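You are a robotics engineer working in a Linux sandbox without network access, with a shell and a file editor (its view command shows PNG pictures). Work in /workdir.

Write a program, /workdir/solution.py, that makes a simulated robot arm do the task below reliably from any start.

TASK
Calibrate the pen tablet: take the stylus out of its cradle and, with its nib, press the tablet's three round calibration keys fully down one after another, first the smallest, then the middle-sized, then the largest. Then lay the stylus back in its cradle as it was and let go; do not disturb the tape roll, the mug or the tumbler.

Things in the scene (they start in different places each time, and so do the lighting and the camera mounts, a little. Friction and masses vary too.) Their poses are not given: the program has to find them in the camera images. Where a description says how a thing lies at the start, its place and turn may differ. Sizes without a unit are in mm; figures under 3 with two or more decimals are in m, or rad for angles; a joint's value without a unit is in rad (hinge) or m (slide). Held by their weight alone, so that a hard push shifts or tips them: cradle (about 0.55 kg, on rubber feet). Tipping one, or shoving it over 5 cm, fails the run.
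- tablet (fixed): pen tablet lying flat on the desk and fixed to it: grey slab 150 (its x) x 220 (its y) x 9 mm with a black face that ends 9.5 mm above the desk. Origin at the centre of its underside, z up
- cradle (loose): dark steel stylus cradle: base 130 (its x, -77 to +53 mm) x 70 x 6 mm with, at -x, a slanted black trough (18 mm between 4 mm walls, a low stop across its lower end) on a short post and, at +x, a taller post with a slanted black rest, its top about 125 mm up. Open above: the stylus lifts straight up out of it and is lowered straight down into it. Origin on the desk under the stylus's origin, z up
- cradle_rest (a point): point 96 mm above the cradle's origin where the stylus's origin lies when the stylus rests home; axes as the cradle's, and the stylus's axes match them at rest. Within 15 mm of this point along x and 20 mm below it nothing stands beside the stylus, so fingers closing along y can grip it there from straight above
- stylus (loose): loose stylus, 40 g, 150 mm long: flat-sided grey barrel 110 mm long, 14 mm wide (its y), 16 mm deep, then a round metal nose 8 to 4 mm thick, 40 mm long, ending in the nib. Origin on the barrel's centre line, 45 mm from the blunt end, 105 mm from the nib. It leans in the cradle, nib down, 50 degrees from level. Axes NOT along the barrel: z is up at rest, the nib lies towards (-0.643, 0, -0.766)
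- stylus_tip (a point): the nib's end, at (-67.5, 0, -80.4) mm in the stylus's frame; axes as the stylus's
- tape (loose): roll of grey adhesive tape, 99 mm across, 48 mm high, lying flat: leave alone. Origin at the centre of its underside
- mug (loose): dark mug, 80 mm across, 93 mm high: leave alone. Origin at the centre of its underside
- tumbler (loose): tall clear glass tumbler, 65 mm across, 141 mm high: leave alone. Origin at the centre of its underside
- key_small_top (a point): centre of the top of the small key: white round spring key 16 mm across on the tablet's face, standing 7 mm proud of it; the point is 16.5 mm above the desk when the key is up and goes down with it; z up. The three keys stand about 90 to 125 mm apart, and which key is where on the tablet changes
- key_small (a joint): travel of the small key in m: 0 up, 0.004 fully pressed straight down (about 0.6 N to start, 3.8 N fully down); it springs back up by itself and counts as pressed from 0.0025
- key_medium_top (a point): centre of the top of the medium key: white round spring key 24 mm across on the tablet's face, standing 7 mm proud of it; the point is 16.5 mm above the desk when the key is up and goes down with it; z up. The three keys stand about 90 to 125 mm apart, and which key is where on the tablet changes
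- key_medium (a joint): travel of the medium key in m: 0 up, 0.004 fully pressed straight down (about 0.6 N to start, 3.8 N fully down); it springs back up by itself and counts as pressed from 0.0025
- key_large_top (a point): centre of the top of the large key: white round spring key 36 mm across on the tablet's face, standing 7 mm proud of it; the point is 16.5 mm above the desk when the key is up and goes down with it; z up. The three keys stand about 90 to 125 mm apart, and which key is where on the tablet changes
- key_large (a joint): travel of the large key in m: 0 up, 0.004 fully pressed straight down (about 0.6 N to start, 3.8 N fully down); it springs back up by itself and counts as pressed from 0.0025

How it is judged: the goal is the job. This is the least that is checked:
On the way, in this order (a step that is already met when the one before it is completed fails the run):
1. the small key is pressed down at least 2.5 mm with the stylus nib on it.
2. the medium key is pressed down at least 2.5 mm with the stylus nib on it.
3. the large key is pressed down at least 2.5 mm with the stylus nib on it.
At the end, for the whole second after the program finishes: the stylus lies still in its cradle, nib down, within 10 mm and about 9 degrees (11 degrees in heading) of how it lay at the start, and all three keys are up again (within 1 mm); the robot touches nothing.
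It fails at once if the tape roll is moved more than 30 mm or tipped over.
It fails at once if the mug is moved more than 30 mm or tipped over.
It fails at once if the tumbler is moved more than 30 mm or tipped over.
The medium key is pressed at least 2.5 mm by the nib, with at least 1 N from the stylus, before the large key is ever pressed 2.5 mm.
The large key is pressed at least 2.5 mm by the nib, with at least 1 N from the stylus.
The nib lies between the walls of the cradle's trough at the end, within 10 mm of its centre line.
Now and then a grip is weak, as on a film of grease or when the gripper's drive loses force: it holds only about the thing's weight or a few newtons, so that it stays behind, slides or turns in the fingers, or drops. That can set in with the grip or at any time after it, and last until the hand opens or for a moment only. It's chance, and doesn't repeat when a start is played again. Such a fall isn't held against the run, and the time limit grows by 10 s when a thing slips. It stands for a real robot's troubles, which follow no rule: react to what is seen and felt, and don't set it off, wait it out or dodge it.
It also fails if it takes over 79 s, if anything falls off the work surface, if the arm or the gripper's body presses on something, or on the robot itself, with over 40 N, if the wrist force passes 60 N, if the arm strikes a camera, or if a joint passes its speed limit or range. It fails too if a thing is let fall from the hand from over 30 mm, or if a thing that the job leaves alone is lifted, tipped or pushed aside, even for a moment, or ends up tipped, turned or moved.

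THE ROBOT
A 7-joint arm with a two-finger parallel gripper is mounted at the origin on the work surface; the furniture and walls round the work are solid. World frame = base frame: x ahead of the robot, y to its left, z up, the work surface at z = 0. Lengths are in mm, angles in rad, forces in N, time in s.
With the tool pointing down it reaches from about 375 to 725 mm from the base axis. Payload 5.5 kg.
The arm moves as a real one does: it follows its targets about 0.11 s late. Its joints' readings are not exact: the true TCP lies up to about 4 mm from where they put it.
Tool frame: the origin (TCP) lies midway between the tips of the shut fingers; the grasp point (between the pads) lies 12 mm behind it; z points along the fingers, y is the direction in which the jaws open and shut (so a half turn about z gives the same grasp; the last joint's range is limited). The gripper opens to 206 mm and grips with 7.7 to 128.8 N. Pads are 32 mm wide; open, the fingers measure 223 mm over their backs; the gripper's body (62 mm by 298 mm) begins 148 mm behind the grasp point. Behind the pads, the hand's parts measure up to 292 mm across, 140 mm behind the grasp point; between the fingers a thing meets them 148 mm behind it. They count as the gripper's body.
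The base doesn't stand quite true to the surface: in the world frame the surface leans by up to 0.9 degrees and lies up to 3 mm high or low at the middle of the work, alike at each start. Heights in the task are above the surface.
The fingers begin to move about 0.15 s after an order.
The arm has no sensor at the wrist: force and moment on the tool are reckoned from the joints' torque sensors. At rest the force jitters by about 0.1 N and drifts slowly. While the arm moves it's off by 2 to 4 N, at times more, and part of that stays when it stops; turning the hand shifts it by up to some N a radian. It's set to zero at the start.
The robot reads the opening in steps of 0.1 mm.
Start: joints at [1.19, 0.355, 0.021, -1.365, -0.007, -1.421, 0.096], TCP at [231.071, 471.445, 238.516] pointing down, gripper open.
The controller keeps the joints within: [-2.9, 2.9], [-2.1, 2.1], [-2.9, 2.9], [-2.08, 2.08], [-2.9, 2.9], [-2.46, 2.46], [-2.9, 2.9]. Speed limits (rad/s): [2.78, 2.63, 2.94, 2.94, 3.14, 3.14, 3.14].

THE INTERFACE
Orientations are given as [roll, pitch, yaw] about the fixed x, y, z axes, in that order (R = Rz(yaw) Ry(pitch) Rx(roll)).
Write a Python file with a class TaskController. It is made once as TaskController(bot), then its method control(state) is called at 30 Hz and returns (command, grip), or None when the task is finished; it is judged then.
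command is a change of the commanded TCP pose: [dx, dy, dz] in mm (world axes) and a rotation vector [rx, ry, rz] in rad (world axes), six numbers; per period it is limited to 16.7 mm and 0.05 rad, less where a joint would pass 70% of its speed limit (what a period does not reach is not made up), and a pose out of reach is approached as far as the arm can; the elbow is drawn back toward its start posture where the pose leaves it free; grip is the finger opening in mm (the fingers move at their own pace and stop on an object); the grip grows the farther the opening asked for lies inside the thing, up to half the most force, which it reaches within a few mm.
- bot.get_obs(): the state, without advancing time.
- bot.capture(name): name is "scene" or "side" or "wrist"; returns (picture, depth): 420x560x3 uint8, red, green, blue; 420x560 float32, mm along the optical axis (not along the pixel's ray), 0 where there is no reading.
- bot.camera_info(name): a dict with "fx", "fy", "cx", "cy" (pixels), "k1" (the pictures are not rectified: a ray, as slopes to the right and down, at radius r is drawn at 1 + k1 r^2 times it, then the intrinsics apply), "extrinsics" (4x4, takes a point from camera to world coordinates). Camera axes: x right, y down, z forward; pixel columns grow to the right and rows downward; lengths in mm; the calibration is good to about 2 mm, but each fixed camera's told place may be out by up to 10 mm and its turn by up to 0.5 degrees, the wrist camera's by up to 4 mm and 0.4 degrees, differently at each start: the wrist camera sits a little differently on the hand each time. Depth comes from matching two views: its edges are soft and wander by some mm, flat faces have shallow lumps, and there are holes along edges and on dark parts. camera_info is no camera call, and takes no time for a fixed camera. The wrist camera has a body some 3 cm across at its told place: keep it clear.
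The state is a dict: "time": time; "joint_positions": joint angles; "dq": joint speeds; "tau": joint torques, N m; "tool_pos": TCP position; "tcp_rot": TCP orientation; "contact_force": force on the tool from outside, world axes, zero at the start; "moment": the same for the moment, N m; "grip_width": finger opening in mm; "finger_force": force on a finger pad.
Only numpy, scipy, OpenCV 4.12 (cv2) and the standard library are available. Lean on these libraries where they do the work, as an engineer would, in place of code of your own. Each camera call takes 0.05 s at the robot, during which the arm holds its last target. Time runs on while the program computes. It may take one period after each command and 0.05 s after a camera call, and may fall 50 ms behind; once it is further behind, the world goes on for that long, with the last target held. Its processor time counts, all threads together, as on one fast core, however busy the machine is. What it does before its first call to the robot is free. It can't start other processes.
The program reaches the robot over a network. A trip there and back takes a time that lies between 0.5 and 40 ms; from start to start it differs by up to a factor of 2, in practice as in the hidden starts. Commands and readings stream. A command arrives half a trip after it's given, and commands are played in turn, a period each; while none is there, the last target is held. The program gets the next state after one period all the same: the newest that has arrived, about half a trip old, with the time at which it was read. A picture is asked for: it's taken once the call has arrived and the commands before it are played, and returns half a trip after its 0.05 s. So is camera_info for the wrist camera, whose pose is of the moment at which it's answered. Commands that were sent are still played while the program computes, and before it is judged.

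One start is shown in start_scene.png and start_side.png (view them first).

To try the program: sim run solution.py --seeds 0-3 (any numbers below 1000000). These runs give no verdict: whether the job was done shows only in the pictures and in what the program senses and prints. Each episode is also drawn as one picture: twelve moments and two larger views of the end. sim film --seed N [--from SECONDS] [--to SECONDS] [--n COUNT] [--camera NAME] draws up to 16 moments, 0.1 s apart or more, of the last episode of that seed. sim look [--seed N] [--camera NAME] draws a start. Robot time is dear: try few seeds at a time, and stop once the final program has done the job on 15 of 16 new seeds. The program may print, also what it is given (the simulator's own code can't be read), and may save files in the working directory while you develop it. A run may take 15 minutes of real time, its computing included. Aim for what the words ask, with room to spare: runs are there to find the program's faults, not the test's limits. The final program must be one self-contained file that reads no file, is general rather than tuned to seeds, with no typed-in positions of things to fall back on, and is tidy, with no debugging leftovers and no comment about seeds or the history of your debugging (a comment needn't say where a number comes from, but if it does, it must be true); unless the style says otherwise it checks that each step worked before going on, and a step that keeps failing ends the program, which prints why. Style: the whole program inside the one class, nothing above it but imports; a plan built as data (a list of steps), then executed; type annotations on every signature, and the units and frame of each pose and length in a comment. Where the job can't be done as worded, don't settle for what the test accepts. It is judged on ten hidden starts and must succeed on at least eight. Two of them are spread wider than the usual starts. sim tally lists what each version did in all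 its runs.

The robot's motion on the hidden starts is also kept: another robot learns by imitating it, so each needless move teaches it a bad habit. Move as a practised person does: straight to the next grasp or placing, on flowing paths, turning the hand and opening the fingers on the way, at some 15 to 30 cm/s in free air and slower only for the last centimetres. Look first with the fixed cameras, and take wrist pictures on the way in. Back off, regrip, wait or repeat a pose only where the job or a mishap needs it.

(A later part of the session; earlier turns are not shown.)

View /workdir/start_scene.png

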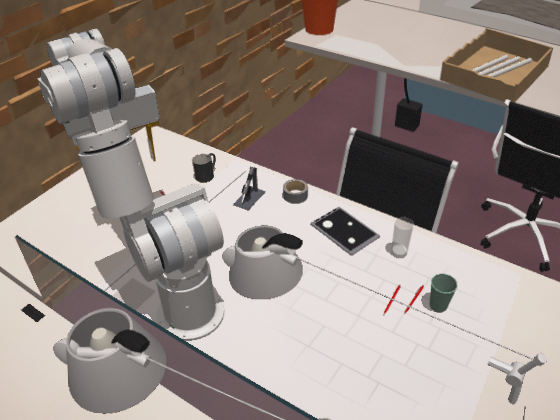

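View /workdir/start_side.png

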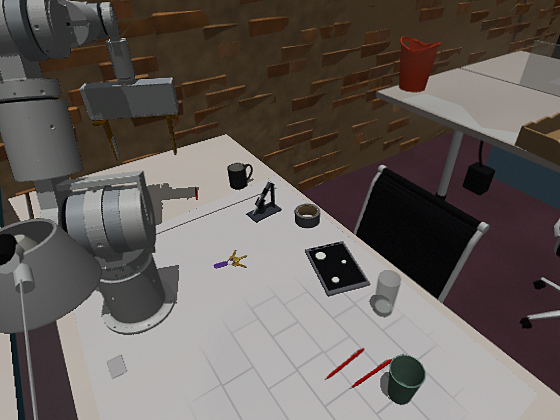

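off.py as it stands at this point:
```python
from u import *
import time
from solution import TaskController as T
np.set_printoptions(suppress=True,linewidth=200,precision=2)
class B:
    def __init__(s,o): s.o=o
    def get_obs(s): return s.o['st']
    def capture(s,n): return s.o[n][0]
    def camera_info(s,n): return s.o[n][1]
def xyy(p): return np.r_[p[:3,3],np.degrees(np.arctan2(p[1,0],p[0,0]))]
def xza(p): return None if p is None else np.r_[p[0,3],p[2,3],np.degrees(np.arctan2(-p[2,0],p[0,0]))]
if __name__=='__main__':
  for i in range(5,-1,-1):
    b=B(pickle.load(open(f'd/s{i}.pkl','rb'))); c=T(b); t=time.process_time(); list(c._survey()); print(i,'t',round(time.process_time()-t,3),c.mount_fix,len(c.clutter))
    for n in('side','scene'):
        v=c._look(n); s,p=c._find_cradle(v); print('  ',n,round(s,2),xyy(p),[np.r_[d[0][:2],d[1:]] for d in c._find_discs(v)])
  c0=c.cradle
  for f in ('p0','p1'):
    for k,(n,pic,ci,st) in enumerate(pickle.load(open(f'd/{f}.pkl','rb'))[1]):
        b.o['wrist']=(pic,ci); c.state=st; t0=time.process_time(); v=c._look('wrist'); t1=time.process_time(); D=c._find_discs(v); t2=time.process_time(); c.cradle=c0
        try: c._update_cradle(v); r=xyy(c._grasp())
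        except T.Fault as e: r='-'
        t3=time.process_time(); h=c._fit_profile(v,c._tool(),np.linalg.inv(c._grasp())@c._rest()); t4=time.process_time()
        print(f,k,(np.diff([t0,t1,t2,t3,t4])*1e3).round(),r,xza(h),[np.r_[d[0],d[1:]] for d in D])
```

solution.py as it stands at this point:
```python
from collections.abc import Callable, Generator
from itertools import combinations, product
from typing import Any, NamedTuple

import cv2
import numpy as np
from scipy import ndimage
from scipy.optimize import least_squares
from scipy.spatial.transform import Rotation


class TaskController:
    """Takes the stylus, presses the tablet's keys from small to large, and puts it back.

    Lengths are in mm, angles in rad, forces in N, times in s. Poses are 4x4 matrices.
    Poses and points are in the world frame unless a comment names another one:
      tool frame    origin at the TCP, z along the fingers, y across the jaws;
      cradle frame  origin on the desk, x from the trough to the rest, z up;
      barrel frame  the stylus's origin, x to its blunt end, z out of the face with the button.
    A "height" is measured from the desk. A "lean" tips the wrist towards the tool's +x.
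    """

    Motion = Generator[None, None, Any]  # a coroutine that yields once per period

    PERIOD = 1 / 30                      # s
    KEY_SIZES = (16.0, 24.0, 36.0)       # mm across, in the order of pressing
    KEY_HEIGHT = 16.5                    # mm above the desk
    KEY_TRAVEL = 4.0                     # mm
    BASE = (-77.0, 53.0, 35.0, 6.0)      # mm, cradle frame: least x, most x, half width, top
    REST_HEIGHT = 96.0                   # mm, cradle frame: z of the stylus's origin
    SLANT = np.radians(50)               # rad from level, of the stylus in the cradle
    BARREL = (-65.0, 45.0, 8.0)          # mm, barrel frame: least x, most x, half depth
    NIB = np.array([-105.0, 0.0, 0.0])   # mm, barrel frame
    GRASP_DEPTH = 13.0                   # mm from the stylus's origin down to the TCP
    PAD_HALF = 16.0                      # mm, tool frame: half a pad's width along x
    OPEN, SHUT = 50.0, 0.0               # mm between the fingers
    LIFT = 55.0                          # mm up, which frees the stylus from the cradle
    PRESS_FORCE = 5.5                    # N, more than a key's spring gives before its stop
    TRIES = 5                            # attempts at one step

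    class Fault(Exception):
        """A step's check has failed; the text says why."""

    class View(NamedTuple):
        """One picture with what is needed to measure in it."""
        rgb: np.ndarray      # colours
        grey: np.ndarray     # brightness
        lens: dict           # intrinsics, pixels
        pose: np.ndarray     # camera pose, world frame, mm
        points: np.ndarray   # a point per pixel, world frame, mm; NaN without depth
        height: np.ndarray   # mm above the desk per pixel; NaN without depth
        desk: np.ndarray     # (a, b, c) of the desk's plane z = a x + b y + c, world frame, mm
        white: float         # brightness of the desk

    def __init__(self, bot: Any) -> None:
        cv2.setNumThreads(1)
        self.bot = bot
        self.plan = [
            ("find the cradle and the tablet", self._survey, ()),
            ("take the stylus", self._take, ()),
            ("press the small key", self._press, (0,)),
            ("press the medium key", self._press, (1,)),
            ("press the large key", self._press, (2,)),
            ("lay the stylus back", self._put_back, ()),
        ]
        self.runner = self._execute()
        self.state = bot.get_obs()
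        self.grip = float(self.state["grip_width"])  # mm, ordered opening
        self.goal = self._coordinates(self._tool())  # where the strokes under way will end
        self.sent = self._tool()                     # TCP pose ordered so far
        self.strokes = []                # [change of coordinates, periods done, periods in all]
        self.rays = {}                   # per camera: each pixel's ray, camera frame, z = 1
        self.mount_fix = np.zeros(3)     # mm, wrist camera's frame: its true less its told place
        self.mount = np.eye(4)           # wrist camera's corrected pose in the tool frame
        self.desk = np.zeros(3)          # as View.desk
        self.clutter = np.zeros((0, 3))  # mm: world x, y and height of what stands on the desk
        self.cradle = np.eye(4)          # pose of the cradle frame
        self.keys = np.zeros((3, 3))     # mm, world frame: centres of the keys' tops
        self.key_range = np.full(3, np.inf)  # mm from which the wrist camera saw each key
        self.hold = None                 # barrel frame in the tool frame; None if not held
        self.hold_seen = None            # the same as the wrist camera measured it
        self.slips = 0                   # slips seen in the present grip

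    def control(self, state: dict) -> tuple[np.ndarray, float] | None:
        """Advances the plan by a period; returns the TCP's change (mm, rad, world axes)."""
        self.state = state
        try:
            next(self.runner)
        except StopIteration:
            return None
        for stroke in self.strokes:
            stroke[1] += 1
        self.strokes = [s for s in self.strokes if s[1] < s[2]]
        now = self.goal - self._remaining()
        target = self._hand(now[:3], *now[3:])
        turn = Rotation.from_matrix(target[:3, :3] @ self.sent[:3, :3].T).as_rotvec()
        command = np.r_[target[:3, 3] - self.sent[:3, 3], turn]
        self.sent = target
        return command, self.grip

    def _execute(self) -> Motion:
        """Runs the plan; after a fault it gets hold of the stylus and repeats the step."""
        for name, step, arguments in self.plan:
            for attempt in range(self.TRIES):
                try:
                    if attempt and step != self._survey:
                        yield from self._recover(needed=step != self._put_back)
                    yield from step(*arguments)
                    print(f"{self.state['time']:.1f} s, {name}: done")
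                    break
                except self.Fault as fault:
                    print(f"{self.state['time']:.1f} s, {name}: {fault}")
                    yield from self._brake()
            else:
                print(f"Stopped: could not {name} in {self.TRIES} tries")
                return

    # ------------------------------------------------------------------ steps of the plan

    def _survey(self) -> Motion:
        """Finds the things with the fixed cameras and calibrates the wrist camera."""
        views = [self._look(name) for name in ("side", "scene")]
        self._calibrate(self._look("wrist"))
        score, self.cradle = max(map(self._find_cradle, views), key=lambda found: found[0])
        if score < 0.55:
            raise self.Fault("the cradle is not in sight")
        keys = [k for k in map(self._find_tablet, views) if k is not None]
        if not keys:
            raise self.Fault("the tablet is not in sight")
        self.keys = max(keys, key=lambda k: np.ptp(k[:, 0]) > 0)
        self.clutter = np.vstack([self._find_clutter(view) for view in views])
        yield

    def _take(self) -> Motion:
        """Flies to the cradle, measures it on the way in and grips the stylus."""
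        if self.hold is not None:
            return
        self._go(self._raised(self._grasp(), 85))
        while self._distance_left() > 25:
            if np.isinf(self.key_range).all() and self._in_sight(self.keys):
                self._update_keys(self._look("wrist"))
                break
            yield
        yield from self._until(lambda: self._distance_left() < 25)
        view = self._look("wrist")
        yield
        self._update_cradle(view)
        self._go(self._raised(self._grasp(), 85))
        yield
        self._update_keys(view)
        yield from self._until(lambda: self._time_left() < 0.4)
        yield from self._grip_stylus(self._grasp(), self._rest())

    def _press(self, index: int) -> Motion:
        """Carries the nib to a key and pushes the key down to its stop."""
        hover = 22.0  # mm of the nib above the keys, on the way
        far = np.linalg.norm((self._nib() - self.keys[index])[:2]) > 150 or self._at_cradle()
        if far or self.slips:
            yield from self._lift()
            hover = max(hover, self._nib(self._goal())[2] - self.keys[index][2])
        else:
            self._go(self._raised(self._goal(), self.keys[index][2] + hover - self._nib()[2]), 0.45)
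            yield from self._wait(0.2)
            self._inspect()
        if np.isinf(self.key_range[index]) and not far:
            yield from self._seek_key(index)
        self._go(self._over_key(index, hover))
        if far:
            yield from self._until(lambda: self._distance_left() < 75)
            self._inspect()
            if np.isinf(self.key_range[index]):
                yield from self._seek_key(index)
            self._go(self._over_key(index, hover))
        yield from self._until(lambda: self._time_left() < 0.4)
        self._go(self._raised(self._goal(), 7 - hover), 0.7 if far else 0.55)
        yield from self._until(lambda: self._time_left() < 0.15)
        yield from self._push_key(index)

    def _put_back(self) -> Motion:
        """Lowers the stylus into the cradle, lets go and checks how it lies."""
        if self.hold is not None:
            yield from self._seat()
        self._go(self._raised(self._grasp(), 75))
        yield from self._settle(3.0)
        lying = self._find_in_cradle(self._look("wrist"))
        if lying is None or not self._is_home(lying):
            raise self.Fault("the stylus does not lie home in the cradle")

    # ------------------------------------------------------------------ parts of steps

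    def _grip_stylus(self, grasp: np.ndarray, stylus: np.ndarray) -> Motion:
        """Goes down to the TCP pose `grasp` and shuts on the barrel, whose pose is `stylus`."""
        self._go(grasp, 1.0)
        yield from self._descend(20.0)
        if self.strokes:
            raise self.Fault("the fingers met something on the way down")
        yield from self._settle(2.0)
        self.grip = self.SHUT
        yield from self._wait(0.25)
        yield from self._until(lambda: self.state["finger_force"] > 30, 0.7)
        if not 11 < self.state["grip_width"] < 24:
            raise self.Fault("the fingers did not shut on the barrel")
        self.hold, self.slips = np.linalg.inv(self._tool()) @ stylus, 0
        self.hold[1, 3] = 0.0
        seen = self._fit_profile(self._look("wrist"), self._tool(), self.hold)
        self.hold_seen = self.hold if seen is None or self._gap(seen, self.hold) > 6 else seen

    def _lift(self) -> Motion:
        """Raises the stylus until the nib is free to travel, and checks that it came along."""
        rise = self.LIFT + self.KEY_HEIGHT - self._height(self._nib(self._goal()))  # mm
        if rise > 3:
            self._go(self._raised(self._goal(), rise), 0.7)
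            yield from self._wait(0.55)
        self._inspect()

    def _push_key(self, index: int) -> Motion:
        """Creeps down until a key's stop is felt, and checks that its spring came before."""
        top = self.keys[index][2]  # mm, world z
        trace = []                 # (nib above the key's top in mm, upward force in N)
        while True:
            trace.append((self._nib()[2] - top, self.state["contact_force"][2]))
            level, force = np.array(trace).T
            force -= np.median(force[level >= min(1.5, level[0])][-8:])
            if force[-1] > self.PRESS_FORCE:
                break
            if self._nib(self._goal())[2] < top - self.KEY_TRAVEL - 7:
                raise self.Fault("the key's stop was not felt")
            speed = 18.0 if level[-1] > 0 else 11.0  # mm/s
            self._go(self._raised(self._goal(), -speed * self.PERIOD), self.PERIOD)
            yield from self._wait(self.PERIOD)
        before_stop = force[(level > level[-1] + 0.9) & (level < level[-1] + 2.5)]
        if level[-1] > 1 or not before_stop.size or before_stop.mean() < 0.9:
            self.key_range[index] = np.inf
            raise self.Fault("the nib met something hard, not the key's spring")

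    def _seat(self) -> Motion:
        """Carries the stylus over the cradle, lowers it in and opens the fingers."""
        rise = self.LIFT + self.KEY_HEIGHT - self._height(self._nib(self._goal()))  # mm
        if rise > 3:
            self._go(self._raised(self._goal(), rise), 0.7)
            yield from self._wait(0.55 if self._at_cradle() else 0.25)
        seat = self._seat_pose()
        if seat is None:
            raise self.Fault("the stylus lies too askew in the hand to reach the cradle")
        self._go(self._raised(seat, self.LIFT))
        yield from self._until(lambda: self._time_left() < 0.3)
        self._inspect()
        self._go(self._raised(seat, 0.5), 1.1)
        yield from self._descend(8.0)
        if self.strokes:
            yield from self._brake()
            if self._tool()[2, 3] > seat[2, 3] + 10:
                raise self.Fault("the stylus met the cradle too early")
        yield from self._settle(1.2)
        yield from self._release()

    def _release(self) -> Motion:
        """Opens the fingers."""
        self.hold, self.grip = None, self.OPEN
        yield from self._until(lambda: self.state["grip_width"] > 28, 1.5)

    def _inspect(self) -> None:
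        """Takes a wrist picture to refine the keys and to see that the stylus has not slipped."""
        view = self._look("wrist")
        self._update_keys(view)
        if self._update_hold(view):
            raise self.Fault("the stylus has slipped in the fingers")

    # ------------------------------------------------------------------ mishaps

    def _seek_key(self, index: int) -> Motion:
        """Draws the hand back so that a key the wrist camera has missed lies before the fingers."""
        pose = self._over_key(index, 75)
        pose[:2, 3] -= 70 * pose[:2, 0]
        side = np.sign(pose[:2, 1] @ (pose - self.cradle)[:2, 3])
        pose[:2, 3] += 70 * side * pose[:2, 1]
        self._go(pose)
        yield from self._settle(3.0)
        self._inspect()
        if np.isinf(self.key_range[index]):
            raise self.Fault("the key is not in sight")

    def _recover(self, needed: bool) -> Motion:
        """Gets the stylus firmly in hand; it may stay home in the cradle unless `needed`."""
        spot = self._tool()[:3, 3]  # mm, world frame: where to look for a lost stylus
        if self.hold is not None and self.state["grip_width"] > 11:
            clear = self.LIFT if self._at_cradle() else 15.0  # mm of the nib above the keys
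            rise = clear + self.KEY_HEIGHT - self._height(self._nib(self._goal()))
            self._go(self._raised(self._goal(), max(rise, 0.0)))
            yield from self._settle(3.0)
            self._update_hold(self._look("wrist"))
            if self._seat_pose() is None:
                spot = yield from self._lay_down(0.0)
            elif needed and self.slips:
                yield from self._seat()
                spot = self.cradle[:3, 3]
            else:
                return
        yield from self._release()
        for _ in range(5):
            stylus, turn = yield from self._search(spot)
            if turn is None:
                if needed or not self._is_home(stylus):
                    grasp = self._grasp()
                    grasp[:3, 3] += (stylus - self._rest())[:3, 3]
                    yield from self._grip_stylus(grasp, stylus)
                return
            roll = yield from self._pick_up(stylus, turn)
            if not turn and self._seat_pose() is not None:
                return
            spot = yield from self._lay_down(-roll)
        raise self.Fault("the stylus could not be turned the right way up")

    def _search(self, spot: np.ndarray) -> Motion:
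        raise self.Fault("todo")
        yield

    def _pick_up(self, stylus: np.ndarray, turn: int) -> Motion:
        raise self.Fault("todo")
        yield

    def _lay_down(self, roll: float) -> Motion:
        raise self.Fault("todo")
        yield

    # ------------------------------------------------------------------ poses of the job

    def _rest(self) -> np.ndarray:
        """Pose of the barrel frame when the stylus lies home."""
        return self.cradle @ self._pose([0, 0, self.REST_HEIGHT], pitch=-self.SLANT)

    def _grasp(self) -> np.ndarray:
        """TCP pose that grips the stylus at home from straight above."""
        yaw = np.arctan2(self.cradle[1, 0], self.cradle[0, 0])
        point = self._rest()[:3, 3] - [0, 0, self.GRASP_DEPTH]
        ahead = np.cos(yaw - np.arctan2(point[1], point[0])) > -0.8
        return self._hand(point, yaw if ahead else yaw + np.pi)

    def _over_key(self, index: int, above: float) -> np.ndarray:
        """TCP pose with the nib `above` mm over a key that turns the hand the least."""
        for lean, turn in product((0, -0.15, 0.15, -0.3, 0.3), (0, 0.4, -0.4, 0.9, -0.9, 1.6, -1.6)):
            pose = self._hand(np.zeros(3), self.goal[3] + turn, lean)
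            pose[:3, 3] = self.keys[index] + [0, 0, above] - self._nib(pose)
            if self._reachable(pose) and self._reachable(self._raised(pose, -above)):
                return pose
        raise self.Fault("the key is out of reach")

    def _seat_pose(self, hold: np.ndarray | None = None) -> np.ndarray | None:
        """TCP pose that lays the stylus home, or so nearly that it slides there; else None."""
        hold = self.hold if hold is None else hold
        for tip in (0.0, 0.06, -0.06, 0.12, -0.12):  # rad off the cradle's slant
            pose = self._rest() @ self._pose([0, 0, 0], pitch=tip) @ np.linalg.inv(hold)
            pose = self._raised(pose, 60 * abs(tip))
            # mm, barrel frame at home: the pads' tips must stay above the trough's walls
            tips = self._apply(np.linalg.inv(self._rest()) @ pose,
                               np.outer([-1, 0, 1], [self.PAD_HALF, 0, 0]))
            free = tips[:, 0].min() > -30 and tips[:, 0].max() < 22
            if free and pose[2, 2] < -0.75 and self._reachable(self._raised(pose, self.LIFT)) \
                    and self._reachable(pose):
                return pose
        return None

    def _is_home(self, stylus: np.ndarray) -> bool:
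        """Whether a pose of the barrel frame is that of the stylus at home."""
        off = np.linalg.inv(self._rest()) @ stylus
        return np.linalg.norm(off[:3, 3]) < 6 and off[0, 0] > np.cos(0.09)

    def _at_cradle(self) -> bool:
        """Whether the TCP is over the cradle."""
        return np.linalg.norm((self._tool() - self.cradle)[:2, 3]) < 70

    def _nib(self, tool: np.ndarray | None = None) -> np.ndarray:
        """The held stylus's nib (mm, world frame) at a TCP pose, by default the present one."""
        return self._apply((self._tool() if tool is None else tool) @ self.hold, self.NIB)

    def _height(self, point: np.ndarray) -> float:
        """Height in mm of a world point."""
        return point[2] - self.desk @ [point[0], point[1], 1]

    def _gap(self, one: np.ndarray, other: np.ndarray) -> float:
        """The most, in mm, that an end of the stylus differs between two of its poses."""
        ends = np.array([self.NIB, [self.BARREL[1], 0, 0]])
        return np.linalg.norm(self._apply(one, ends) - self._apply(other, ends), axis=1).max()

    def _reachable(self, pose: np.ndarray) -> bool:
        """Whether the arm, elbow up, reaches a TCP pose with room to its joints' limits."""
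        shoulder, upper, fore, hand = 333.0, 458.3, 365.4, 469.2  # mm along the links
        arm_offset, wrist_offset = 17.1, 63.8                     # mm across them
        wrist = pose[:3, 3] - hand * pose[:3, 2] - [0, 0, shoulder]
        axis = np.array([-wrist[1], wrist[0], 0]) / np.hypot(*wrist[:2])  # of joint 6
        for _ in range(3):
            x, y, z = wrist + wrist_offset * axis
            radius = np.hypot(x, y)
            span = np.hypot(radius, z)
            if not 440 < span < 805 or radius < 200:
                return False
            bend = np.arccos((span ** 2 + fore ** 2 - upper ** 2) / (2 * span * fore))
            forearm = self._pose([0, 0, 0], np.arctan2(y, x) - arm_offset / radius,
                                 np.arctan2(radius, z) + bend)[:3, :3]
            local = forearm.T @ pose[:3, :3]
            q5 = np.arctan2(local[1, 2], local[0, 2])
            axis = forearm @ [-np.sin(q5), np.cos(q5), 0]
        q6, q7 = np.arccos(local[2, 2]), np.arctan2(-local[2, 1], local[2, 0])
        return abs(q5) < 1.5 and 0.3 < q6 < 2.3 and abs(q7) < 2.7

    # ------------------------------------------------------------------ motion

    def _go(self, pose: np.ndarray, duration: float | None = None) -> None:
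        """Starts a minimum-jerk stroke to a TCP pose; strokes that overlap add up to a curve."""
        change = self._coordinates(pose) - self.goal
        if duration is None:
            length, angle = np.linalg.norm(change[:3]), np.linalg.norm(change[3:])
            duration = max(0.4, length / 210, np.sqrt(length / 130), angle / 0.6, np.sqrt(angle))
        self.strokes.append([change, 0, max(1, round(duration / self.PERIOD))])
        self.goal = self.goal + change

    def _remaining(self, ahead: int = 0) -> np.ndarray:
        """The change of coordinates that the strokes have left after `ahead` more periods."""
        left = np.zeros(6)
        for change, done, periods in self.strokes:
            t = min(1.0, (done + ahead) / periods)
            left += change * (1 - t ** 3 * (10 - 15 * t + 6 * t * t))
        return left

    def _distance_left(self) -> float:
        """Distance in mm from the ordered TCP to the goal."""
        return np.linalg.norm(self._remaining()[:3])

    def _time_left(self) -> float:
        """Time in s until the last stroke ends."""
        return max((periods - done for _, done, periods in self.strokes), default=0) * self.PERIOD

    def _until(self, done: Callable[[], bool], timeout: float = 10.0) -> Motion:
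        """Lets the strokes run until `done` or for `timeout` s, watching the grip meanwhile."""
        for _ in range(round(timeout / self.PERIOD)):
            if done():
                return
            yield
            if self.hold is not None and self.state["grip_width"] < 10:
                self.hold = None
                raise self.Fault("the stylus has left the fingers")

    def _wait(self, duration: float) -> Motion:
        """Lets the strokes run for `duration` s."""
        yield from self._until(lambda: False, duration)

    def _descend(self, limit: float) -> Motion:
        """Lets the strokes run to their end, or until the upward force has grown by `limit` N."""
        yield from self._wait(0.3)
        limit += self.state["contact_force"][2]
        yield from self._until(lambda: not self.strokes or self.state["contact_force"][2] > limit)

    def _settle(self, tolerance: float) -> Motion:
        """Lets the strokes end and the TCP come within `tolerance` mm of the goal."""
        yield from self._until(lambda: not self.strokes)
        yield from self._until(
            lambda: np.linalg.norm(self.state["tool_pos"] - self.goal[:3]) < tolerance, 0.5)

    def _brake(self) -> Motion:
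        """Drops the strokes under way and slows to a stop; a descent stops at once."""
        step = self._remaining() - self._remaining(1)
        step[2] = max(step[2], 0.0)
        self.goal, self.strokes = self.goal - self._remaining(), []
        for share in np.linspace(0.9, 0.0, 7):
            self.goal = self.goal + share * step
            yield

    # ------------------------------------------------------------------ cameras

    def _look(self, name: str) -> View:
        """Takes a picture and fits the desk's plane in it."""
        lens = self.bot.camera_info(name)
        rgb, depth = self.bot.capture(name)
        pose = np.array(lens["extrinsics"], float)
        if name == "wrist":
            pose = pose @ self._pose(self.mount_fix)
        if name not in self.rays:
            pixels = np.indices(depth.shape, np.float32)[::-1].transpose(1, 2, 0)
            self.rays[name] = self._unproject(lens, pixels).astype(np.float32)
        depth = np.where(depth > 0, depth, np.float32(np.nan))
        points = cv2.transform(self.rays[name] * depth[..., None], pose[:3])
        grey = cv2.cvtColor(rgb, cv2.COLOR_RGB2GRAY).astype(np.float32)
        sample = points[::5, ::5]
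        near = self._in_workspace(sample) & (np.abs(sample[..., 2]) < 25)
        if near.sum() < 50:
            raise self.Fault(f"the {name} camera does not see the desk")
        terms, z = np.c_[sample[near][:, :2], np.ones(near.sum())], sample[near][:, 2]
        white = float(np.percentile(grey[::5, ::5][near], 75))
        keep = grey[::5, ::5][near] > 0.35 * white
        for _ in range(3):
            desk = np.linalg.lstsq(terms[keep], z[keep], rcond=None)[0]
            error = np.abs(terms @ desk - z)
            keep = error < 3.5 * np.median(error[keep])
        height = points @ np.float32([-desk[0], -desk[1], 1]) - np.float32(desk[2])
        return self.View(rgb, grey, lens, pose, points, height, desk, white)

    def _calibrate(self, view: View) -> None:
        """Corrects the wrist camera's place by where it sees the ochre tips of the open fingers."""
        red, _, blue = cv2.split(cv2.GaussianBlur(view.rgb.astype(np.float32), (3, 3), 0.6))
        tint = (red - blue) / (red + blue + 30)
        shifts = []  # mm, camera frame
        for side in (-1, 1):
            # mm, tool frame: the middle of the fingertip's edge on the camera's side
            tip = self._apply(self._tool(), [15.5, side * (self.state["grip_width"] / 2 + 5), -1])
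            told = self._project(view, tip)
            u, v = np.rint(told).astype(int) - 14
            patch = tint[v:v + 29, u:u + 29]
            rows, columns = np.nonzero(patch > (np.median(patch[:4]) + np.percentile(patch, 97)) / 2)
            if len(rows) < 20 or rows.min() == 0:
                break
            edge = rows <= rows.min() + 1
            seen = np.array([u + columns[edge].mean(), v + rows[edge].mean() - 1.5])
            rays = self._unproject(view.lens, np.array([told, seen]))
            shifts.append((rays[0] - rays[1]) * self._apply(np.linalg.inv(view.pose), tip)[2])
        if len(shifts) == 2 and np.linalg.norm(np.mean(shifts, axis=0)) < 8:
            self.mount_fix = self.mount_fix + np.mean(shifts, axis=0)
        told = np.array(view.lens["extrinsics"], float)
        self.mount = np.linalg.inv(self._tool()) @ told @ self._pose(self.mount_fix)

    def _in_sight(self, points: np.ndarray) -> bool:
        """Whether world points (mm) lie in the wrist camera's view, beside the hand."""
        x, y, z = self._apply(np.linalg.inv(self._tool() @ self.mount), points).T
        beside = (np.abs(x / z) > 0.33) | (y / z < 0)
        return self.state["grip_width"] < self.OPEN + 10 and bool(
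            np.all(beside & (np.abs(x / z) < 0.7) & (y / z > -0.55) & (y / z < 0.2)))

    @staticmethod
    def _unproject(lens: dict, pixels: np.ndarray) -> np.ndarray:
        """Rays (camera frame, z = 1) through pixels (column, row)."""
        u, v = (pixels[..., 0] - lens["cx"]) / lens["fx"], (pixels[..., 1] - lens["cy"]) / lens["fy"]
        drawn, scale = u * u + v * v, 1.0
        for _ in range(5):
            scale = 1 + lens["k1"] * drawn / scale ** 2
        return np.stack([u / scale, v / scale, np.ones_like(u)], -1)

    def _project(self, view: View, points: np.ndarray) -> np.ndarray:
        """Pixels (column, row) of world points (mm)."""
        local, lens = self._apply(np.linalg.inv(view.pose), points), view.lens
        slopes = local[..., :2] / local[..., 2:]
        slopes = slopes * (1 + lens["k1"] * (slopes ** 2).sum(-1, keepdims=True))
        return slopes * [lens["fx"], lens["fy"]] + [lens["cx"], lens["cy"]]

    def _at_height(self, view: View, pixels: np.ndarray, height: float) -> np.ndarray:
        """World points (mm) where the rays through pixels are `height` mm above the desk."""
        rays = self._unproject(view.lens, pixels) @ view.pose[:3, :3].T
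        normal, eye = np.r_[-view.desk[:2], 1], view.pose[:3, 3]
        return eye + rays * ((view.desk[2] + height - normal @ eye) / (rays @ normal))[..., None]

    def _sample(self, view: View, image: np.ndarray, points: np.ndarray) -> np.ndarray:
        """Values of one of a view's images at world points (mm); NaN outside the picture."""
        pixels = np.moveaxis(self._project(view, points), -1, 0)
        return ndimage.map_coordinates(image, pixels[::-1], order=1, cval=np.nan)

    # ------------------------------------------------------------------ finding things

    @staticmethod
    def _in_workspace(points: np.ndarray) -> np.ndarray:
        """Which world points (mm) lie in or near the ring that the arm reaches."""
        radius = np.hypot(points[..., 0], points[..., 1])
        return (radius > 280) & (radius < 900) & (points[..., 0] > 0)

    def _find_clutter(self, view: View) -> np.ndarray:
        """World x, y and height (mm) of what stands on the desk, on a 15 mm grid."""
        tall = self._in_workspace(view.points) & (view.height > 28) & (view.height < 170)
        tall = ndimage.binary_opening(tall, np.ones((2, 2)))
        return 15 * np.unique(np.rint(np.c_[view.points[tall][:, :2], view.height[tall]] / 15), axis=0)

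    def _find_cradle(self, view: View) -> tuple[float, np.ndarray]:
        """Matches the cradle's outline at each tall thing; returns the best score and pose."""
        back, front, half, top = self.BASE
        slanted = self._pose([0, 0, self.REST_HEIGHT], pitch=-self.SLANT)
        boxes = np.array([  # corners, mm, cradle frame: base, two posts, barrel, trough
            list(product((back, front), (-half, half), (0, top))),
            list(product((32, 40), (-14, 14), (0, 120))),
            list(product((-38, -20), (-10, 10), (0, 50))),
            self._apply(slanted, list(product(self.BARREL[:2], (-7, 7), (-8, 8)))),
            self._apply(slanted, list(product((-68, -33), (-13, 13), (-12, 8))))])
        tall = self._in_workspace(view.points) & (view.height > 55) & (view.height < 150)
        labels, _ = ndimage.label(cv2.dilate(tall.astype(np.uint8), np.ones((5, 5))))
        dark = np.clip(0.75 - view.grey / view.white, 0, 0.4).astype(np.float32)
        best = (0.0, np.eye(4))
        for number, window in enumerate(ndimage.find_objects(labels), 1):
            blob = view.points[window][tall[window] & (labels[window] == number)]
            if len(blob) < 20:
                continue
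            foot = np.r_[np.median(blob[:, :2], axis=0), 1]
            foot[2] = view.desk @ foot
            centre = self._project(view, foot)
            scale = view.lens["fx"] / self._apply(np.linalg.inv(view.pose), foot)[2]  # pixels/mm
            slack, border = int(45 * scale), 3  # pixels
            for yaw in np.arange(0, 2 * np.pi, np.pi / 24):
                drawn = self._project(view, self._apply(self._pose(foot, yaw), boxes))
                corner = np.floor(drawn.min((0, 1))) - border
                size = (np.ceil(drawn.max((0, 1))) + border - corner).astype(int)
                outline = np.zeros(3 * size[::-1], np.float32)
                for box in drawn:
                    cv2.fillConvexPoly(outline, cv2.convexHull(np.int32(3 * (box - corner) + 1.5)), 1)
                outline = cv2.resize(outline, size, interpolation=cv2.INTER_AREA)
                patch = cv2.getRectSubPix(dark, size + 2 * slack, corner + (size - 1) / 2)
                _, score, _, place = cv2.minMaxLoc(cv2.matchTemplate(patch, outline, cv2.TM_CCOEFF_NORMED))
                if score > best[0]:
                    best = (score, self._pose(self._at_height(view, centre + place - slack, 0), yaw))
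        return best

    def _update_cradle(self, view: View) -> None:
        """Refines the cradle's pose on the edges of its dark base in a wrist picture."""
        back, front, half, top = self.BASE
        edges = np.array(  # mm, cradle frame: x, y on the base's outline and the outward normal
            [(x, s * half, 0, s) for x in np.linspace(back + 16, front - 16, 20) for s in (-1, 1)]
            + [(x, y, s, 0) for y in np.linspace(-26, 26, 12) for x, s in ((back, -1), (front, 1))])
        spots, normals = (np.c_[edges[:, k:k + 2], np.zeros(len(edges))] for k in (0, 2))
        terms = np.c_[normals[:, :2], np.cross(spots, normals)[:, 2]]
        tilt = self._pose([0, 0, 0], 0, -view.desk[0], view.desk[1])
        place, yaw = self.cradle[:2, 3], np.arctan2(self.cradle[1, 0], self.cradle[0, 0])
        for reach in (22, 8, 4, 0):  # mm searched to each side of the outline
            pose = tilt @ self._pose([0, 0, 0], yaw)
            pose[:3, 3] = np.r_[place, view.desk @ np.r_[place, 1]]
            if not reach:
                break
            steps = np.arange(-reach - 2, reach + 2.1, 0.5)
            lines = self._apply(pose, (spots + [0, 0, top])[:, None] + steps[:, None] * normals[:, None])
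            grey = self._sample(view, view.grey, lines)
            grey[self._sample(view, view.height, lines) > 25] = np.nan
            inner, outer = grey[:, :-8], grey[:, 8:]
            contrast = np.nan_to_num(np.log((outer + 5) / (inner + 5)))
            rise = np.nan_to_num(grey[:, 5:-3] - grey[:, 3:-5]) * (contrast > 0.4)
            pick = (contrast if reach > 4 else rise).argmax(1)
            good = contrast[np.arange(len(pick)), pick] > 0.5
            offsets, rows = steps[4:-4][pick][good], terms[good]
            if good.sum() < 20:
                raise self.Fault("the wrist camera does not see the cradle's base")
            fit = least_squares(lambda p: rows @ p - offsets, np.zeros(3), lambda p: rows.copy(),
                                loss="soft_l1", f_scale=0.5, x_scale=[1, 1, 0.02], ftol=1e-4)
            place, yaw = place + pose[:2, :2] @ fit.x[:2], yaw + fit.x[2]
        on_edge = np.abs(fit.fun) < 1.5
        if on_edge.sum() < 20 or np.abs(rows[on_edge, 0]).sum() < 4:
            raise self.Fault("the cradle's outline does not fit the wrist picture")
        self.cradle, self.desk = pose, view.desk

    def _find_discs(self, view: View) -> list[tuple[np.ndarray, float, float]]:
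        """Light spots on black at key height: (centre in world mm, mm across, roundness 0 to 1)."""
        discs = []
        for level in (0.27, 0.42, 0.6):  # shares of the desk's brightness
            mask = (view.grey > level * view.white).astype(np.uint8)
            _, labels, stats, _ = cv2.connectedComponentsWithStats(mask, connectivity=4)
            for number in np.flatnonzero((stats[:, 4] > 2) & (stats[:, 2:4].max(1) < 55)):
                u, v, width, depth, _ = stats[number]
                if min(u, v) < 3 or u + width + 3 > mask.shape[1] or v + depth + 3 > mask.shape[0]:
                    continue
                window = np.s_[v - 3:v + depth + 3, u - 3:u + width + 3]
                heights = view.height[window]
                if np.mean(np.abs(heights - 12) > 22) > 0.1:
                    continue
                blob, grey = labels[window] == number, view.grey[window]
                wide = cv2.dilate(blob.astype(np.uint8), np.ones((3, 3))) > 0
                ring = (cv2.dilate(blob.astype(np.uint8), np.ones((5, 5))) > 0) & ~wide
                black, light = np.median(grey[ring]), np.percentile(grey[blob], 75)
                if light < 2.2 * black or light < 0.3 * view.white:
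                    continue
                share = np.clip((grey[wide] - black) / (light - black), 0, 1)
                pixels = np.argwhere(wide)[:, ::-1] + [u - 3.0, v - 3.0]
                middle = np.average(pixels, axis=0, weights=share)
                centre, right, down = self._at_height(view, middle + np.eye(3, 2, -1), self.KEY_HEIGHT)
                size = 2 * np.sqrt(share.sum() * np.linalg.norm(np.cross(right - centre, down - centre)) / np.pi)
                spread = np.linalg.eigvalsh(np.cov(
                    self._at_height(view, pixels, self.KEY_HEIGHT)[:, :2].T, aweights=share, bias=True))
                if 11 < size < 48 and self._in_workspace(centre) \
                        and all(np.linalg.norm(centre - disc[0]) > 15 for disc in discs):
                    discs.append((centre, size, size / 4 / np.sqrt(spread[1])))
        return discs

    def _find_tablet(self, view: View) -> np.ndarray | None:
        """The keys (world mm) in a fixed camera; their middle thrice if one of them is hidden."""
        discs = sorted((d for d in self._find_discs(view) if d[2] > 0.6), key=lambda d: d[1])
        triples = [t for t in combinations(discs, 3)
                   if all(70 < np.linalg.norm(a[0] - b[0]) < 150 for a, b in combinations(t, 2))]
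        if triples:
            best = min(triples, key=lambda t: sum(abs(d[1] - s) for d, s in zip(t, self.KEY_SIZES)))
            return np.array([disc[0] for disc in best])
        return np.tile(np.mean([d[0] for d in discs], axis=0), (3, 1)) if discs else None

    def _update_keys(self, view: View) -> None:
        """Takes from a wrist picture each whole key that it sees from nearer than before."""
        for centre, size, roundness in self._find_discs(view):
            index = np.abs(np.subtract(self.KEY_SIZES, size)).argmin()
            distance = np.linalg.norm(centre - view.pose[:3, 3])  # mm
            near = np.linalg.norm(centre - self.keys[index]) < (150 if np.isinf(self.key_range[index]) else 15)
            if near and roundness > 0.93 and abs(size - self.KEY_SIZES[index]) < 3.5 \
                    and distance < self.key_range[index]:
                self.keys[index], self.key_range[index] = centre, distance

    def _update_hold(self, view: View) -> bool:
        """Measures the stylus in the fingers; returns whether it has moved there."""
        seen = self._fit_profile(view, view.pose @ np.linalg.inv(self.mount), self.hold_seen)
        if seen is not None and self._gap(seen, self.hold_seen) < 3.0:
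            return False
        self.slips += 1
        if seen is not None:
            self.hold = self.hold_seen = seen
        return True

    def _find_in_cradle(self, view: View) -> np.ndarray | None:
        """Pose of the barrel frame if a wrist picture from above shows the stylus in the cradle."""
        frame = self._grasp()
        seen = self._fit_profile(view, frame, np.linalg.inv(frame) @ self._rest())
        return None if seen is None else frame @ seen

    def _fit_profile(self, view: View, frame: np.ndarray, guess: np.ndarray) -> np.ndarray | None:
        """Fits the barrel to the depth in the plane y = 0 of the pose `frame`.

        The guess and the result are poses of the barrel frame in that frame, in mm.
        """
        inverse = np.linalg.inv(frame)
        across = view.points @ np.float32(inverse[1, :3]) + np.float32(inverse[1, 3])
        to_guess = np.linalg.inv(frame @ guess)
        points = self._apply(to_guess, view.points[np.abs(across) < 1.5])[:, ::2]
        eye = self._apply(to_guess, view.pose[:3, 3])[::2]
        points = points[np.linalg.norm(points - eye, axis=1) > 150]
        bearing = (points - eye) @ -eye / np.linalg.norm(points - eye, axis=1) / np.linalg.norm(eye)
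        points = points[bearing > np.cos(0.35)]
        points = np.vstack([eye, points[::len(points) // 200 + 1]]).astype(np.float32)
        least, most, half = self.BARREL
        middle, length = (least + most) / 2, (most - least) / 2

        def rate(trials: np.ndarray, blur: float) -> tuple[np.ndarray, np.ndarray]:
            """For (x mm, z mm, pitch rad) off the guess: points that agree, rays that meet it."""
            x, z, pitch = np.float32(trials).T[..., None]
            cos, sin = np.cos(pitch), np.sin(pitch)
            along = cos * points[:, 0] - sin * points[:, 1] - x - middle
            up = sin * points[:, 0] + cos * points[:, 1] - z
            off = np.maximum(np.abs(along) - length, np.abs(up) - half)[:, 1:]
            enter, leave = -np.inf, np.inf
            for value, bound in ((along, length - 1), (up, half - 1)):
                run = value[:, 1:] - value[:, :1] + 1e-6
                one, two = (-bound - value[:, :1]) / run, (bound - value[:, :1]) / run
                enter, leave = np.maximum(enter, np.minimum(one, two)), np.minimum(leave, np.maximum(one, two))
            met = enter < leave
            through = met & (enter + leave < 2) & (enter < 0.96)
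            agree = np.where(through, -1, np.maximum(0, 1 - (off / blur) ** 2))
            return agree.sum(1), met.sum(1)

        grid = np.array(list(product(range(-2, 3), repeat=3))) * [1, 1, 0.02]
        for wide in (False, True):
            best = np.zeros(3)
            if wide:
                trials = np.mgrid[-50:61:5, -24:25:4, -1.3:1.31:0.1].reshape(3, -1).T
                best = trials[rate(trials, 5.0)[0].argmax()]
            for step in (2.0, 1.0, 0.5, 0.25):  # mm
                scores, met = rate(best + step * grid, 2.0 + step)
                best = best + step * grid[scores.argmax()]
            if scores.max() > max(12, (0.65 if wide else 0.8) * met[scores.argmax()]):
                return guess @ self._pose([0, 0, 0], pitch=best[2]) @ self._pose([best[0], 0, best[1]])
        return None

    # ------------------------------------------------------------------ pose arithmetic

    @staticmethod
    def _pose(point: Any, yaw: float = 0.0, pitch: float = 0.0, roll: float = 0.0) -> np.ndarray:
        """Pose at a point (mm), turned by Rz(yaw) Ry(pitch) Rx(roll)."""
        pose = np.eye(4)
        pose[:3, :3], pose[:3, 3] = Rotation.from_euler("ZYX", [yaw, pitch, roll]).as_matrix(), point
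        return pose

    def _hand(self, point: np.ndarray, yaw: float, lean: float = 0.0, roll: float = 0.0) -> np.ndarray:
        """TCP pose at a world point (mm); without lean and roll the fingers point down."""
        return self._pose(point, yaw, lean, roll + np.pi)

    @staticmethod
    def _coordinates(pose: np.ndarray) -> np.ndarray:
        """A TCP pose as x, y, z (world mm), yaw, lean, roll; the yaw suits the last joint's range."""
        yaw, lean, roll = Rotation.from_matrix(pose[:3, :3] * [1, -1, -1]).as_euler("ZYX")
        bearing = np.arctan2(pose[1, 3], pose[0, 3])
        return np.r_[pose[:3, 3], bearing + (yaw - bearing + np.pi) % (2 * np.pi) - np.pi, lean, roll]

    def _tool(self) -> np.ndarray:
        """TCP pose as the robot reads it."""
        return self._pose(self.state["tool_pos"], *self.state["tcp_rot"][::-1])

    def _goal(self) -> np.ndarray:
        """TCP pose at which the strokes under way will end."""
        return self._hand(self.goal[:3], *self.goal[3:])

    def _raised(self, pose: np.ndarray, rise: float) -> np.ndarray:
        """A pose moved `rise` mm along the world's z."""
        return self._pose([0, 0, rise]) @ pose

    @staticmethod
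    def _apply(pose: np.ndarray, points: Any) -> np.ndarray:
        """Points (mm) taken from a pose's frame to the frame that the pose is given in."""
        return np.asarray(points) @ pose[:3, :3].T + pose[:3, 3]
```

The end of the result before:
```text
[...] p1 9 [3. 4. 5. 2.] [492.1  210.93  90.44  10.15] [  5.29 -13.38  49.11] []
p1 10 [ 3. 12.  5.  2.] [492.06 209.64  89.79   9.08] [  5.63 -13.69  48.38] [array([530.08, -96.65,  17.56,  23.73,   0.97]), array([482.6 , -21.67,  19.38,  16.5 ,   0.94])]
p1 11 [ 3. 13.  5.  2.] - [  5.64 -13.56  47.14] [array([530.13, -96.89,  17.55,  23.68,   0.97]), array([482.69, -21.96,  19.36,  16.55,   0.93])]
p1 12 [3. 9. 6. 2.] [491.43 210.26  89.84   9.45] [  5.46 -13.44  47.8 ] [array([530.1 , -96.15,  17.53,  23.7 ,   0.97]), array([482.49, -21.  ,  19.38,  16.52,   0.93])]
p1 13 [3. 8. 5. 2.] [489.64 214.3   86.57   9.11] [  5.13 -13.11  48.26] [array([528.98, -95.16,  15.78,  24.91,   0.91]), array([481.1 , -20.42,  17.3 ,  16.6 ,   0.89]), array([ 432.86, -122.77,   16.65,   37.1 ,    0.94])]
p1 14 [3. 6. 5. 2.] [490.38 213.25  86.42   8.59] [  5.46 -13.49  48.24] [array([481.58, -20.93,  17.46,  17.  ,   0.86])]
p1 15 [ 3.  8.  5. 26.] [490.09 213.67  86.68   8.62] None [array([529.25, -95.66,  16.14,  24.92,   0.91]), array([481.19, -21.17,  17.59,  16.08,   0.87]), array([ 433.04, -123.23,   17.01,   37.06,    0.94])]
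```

```bash
cd /workdir; cat > ed.py <<'E'
def ed(*pairs):
    s=open('solution.py').read()
    for a,b in pairs:
        assert s.count(a)==1,(s.count(a),a)
        s=s.replace(a,b)
    open('solution.py','w').write(s)
E
python3 - <<'E'
from ed import ed
ed(("""            if len(blob) < 20:
                continue
""","""            if len(blob) < 20 or not 95 < (blob[:, 2] - blob[:, :2] @ view.desk[:2]).max() - view.desk[2] < 148:
                continue
"""),
("""                drawn = self._project(view, self._apply(self._pose(foot, yaw), boxes))
""","""                slim = np.mean(np.abs((blob - foot) @ [-np.sin(yaw), np.cos(yaw), 0]) < 24)
                if slim < 0.6:
                    continue
                drawn = self._project(view, self._apply(self._pose(foot, yaw), boxes))
"""),
("""                if score > best[0]:
                    best = (score,""","""                if score * slim > best[0]:
                    best = (score * slim,"""),
("[15.5, side","[14.8, side"),("roundness > 0.93","roundness > 0.85"),("> 22) > 0.1:","> 22) > 0.03:"),
("self.hold_seen) < 3.0","self.hold_seen) < 4.0"),
("""            yield from self._wait(0.2)
            self._inspect()
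        if np.isinf(self.key_range[index]) and not far:
            yield from self._seek_key(index)
        self._go(self._over_key(index, hover))
        if far:
            yield from self._until(lambda: self._distance_left() < 75)
            self._inspect()
            if np.isinf(self.key_range[index]):
                yield from self._seek_key(index)
            self._go(self._over_key(index, hover))
""","""            yield from self._wait(0.2)
        self._go(self._over_key(index, hover))
        yield from self._until(lambda: self._distance_left() < 75, 10.0 if far else 0.2)
        self._inspect()
        if np.isinf(self.key_range[index]):
            yield from self._seek_key(index)
        self._go(self._over_key(index, hover))
"""),
("""middle + np.eye(3, 2, -1), self.KEY_HEIGHT)""","""middle + np.eye(3, 2, -1), self.KEY_HEIGHT - 2) + [0, 0, 2]"""))
E
OMP_NUM_THREADS=1 python3 off.py | cut -c1-70 | head -18
cat > wrap.py <<'E'

import pickle as _pk
_Base=TaskController
class TaskController(_Base):
    def __init__(s,bot):
        s.log=[]; s.pics=[]; outer=s
        class B:
            def get_obs(b): return bot.get_obs()
            def camera_info(b,n): b.ci=bot.camera_info(n); return b.ci
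            def capture(b,n):
                b.pic=bot.capture(n); return b.pic
        super().__init__(B())
    def _look(s,n):
        v=super()._look(n)
        s.pics.append(dict(n=n,rgb=v.rgb,d=s.bot.pic[1],ci=s.bot.ci,pose=v.pose,st=s.state,after=s.bot.get_obs(),cradle=s.cradle,hold=s.hold,seen=s.hold_seen,keys=s.keys.copy(),fix=s.mount_fix,mount=s.mount))
        return v
    def _update_hold(s,v):
        r=super()._update_hold(v)
        if r: print('   hold',s.hold[[0,2],3].round(1),np.degrees(np.arctan2(-s.hold[2,0],s.hold[0,0])).round(1),'ff',round(s.state['finger_force'],1),'w',s.state['grip_width'])
        return r
    def inject(s,r): return r
    def control(s,st):
        try: r=super().control(st)
        except Exception:
            import traceback; print(traceback.format_exc()); r=None
        s.log.append((st,s.sent,s.grip))
        if r is None:
            k=int(abs(s.pics[0]['ci']['extrinsics'][1][3])*1000)%100000
            print('id',k,'cradle',s._coordinates(s._grasp())[:4].round(2),'keys',s.keys[:,:2].round().tolist(),s.key_range.round(),'pics',len(s.pics))
            _pk.dump((s.log,s.pics,s.clutter),open(f'd/r{k}.pkl','wb')); return None
        return s.inject(r)
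E
cat solution.py wrap.py > dev.py; sim run dev.py --seeds 0-3
```

```text
5 t 0.246 [0.15 3.73 0.  ] 1154
   side 0.75 [518.93 -62.38   5.53 -15.  ] [array([387.55, 286.81,  23
   scene 0.65 [ 495.52 -640.28   -9.19 -172.5 ] [array([406.49, 170.64
4 t 0.214 [1.36 2.08 0.  ] 1108
   side 0.82 [557.97 209.09   2.78 -15.  ] [array([ 541.81, -124.82,  
   scene 0.84 [545.89 218.26   5.33  -7.5 ] [array([ 533.9 , -119.39, 
3 t 0.257 [1.43 0.08 0.  ] 1101
   side 0.62 [ 562.   -145.36   -4.95  -15.  ] [array([592.32, 144.31,
   scene 0.62 [ 491.63 -643.38   -5.05 -172.5 ] [array([513.53, 189.55
2 t 0.242 [ 0.15 -2.02  0.  ] 1119
   side 0.61 [619.55 216.25   5.05 -15.  ] [array([483.99, -48.92,  36
   scene 0.64 [597.72 212.17   9.69 -22.5 ] [array([ 525.89, -126.59, 
1 t 0.211 [ 3.94 -0.77  0.  ] 1054
   side 0.71 [ 595.07 -106.26   -4.06    0.  ] [array([571.42, 216.82,
   scene 0.61 [ 494.79 -639.81   -1.42 -172.5 ] [array([569.38, 226.41
0 t 0.214 [ 0.88 -1.98  0.  ] 1068
   side 0.88 [487.92 218.53  -3.68   7.5 ] [array([472.73, 179.03,  21
   scene 0.87 [491.65 213.08  10.24   7.5 ] [array([528.36, -99.95,  2
seed 0: ran (16.01 s, 0.19 s of it while the program computed)
  peaks (forces smoothed over 0.04 s; joint_speed as a share of its limit): {'wrist_N': 11.41, 'joint_speed': 0.26}
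  printed:
    0.4 s, find the cradle and the tablet: done
    3.9 s, take the stylus: done
    7.0 s, press the small key: done
    8.9 s, press the medium key: done
    10.8 s, press the large key: done
    14.6 s, lay the stylus back: done
    id 63501 cradle [4.8809e+02 2.1564e+02 8.6770e+01 1.6000e-01] keys [[481.0, -21.0], [529.0, -97.0], [432.0, -125.0]] [424. 362. 527.] pics 11
seed 1: ran (19.62 s, 0.17 s of it while the program computed)
  peaks (forces smoothed over 0.04 s; joint_speed as a share of its limit): {'wrist_N': 11.37, 'joint_speed': 0.29}
  printed:
    0.4 s, find the cradle and the tablet: done
    5.4 s, take the stylus: done
    8.9 s, press the small key: done
    11.0 s, press the medium key: done
    14.2 s, press the large key: done
    18.2 s, lay the stylus back: done
    id 59127 cradle [ 5.9097e+02 -1.0033e+02  8.0330e+01 -6.0000e-02] keys [[564.0, 225.0], [511.0, 152.0], [494.0, 282.0]] [352. 450. 412.] pics 12
seed 2: ran (17.81 s, 0.22 s of it while the program computed)
  peaks (forces smoothed over 0.04 s; joint_speed as a share of its limit): {'wrist_N': 11.31, 'joint_speed': 0.23}
  printed:
    0.4 s, find the cradle and the tablet: done
    4.6 s, take the stylus: done
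    8.4 s, press the small key: done
    10.4 s, press the medium key: done
    12.6 s, press the large key: done
    16.4 s, lay the stylus back: done
    id 61679 cradle [ 6.0835e+02  2.0424e+02  8.3040e+01 -3.1000e-01] keys [[436.0, -178.0], [527.0, -137.0], [468.0, -64.0]] [430. 346. 490.] pics 11
seed 3: stopped at 10.43 s: the force at the wrist passed 60 N (10.43 s, 0.17 s of it while the program computed)
  peaks (forces smoothed over 0.04 s; joint_speed as a share of its limit): {'wrist_N': 60.76, 'joint_speed': 0.3}
  printed:
    0.4 s, find the cradle and the tablet: done
    5.5 s, take the stylus: done
       hold [ 0.9 -9.8] 53.7 ff 62.8 w 13.696
    6.9 s, press the small key: the stylus has slipped in the fingers
seed 0 drawn, picture: /workdir/pics/film_12_0.png
seed 1 drawn, picture: /workdir/pics/film_12_1.png
seed 2 drawn, picture: /workdir/pics/film_12_2.png
seed 3 drawn, picture: /workdir/pics/film_12_3.png
4 run
```

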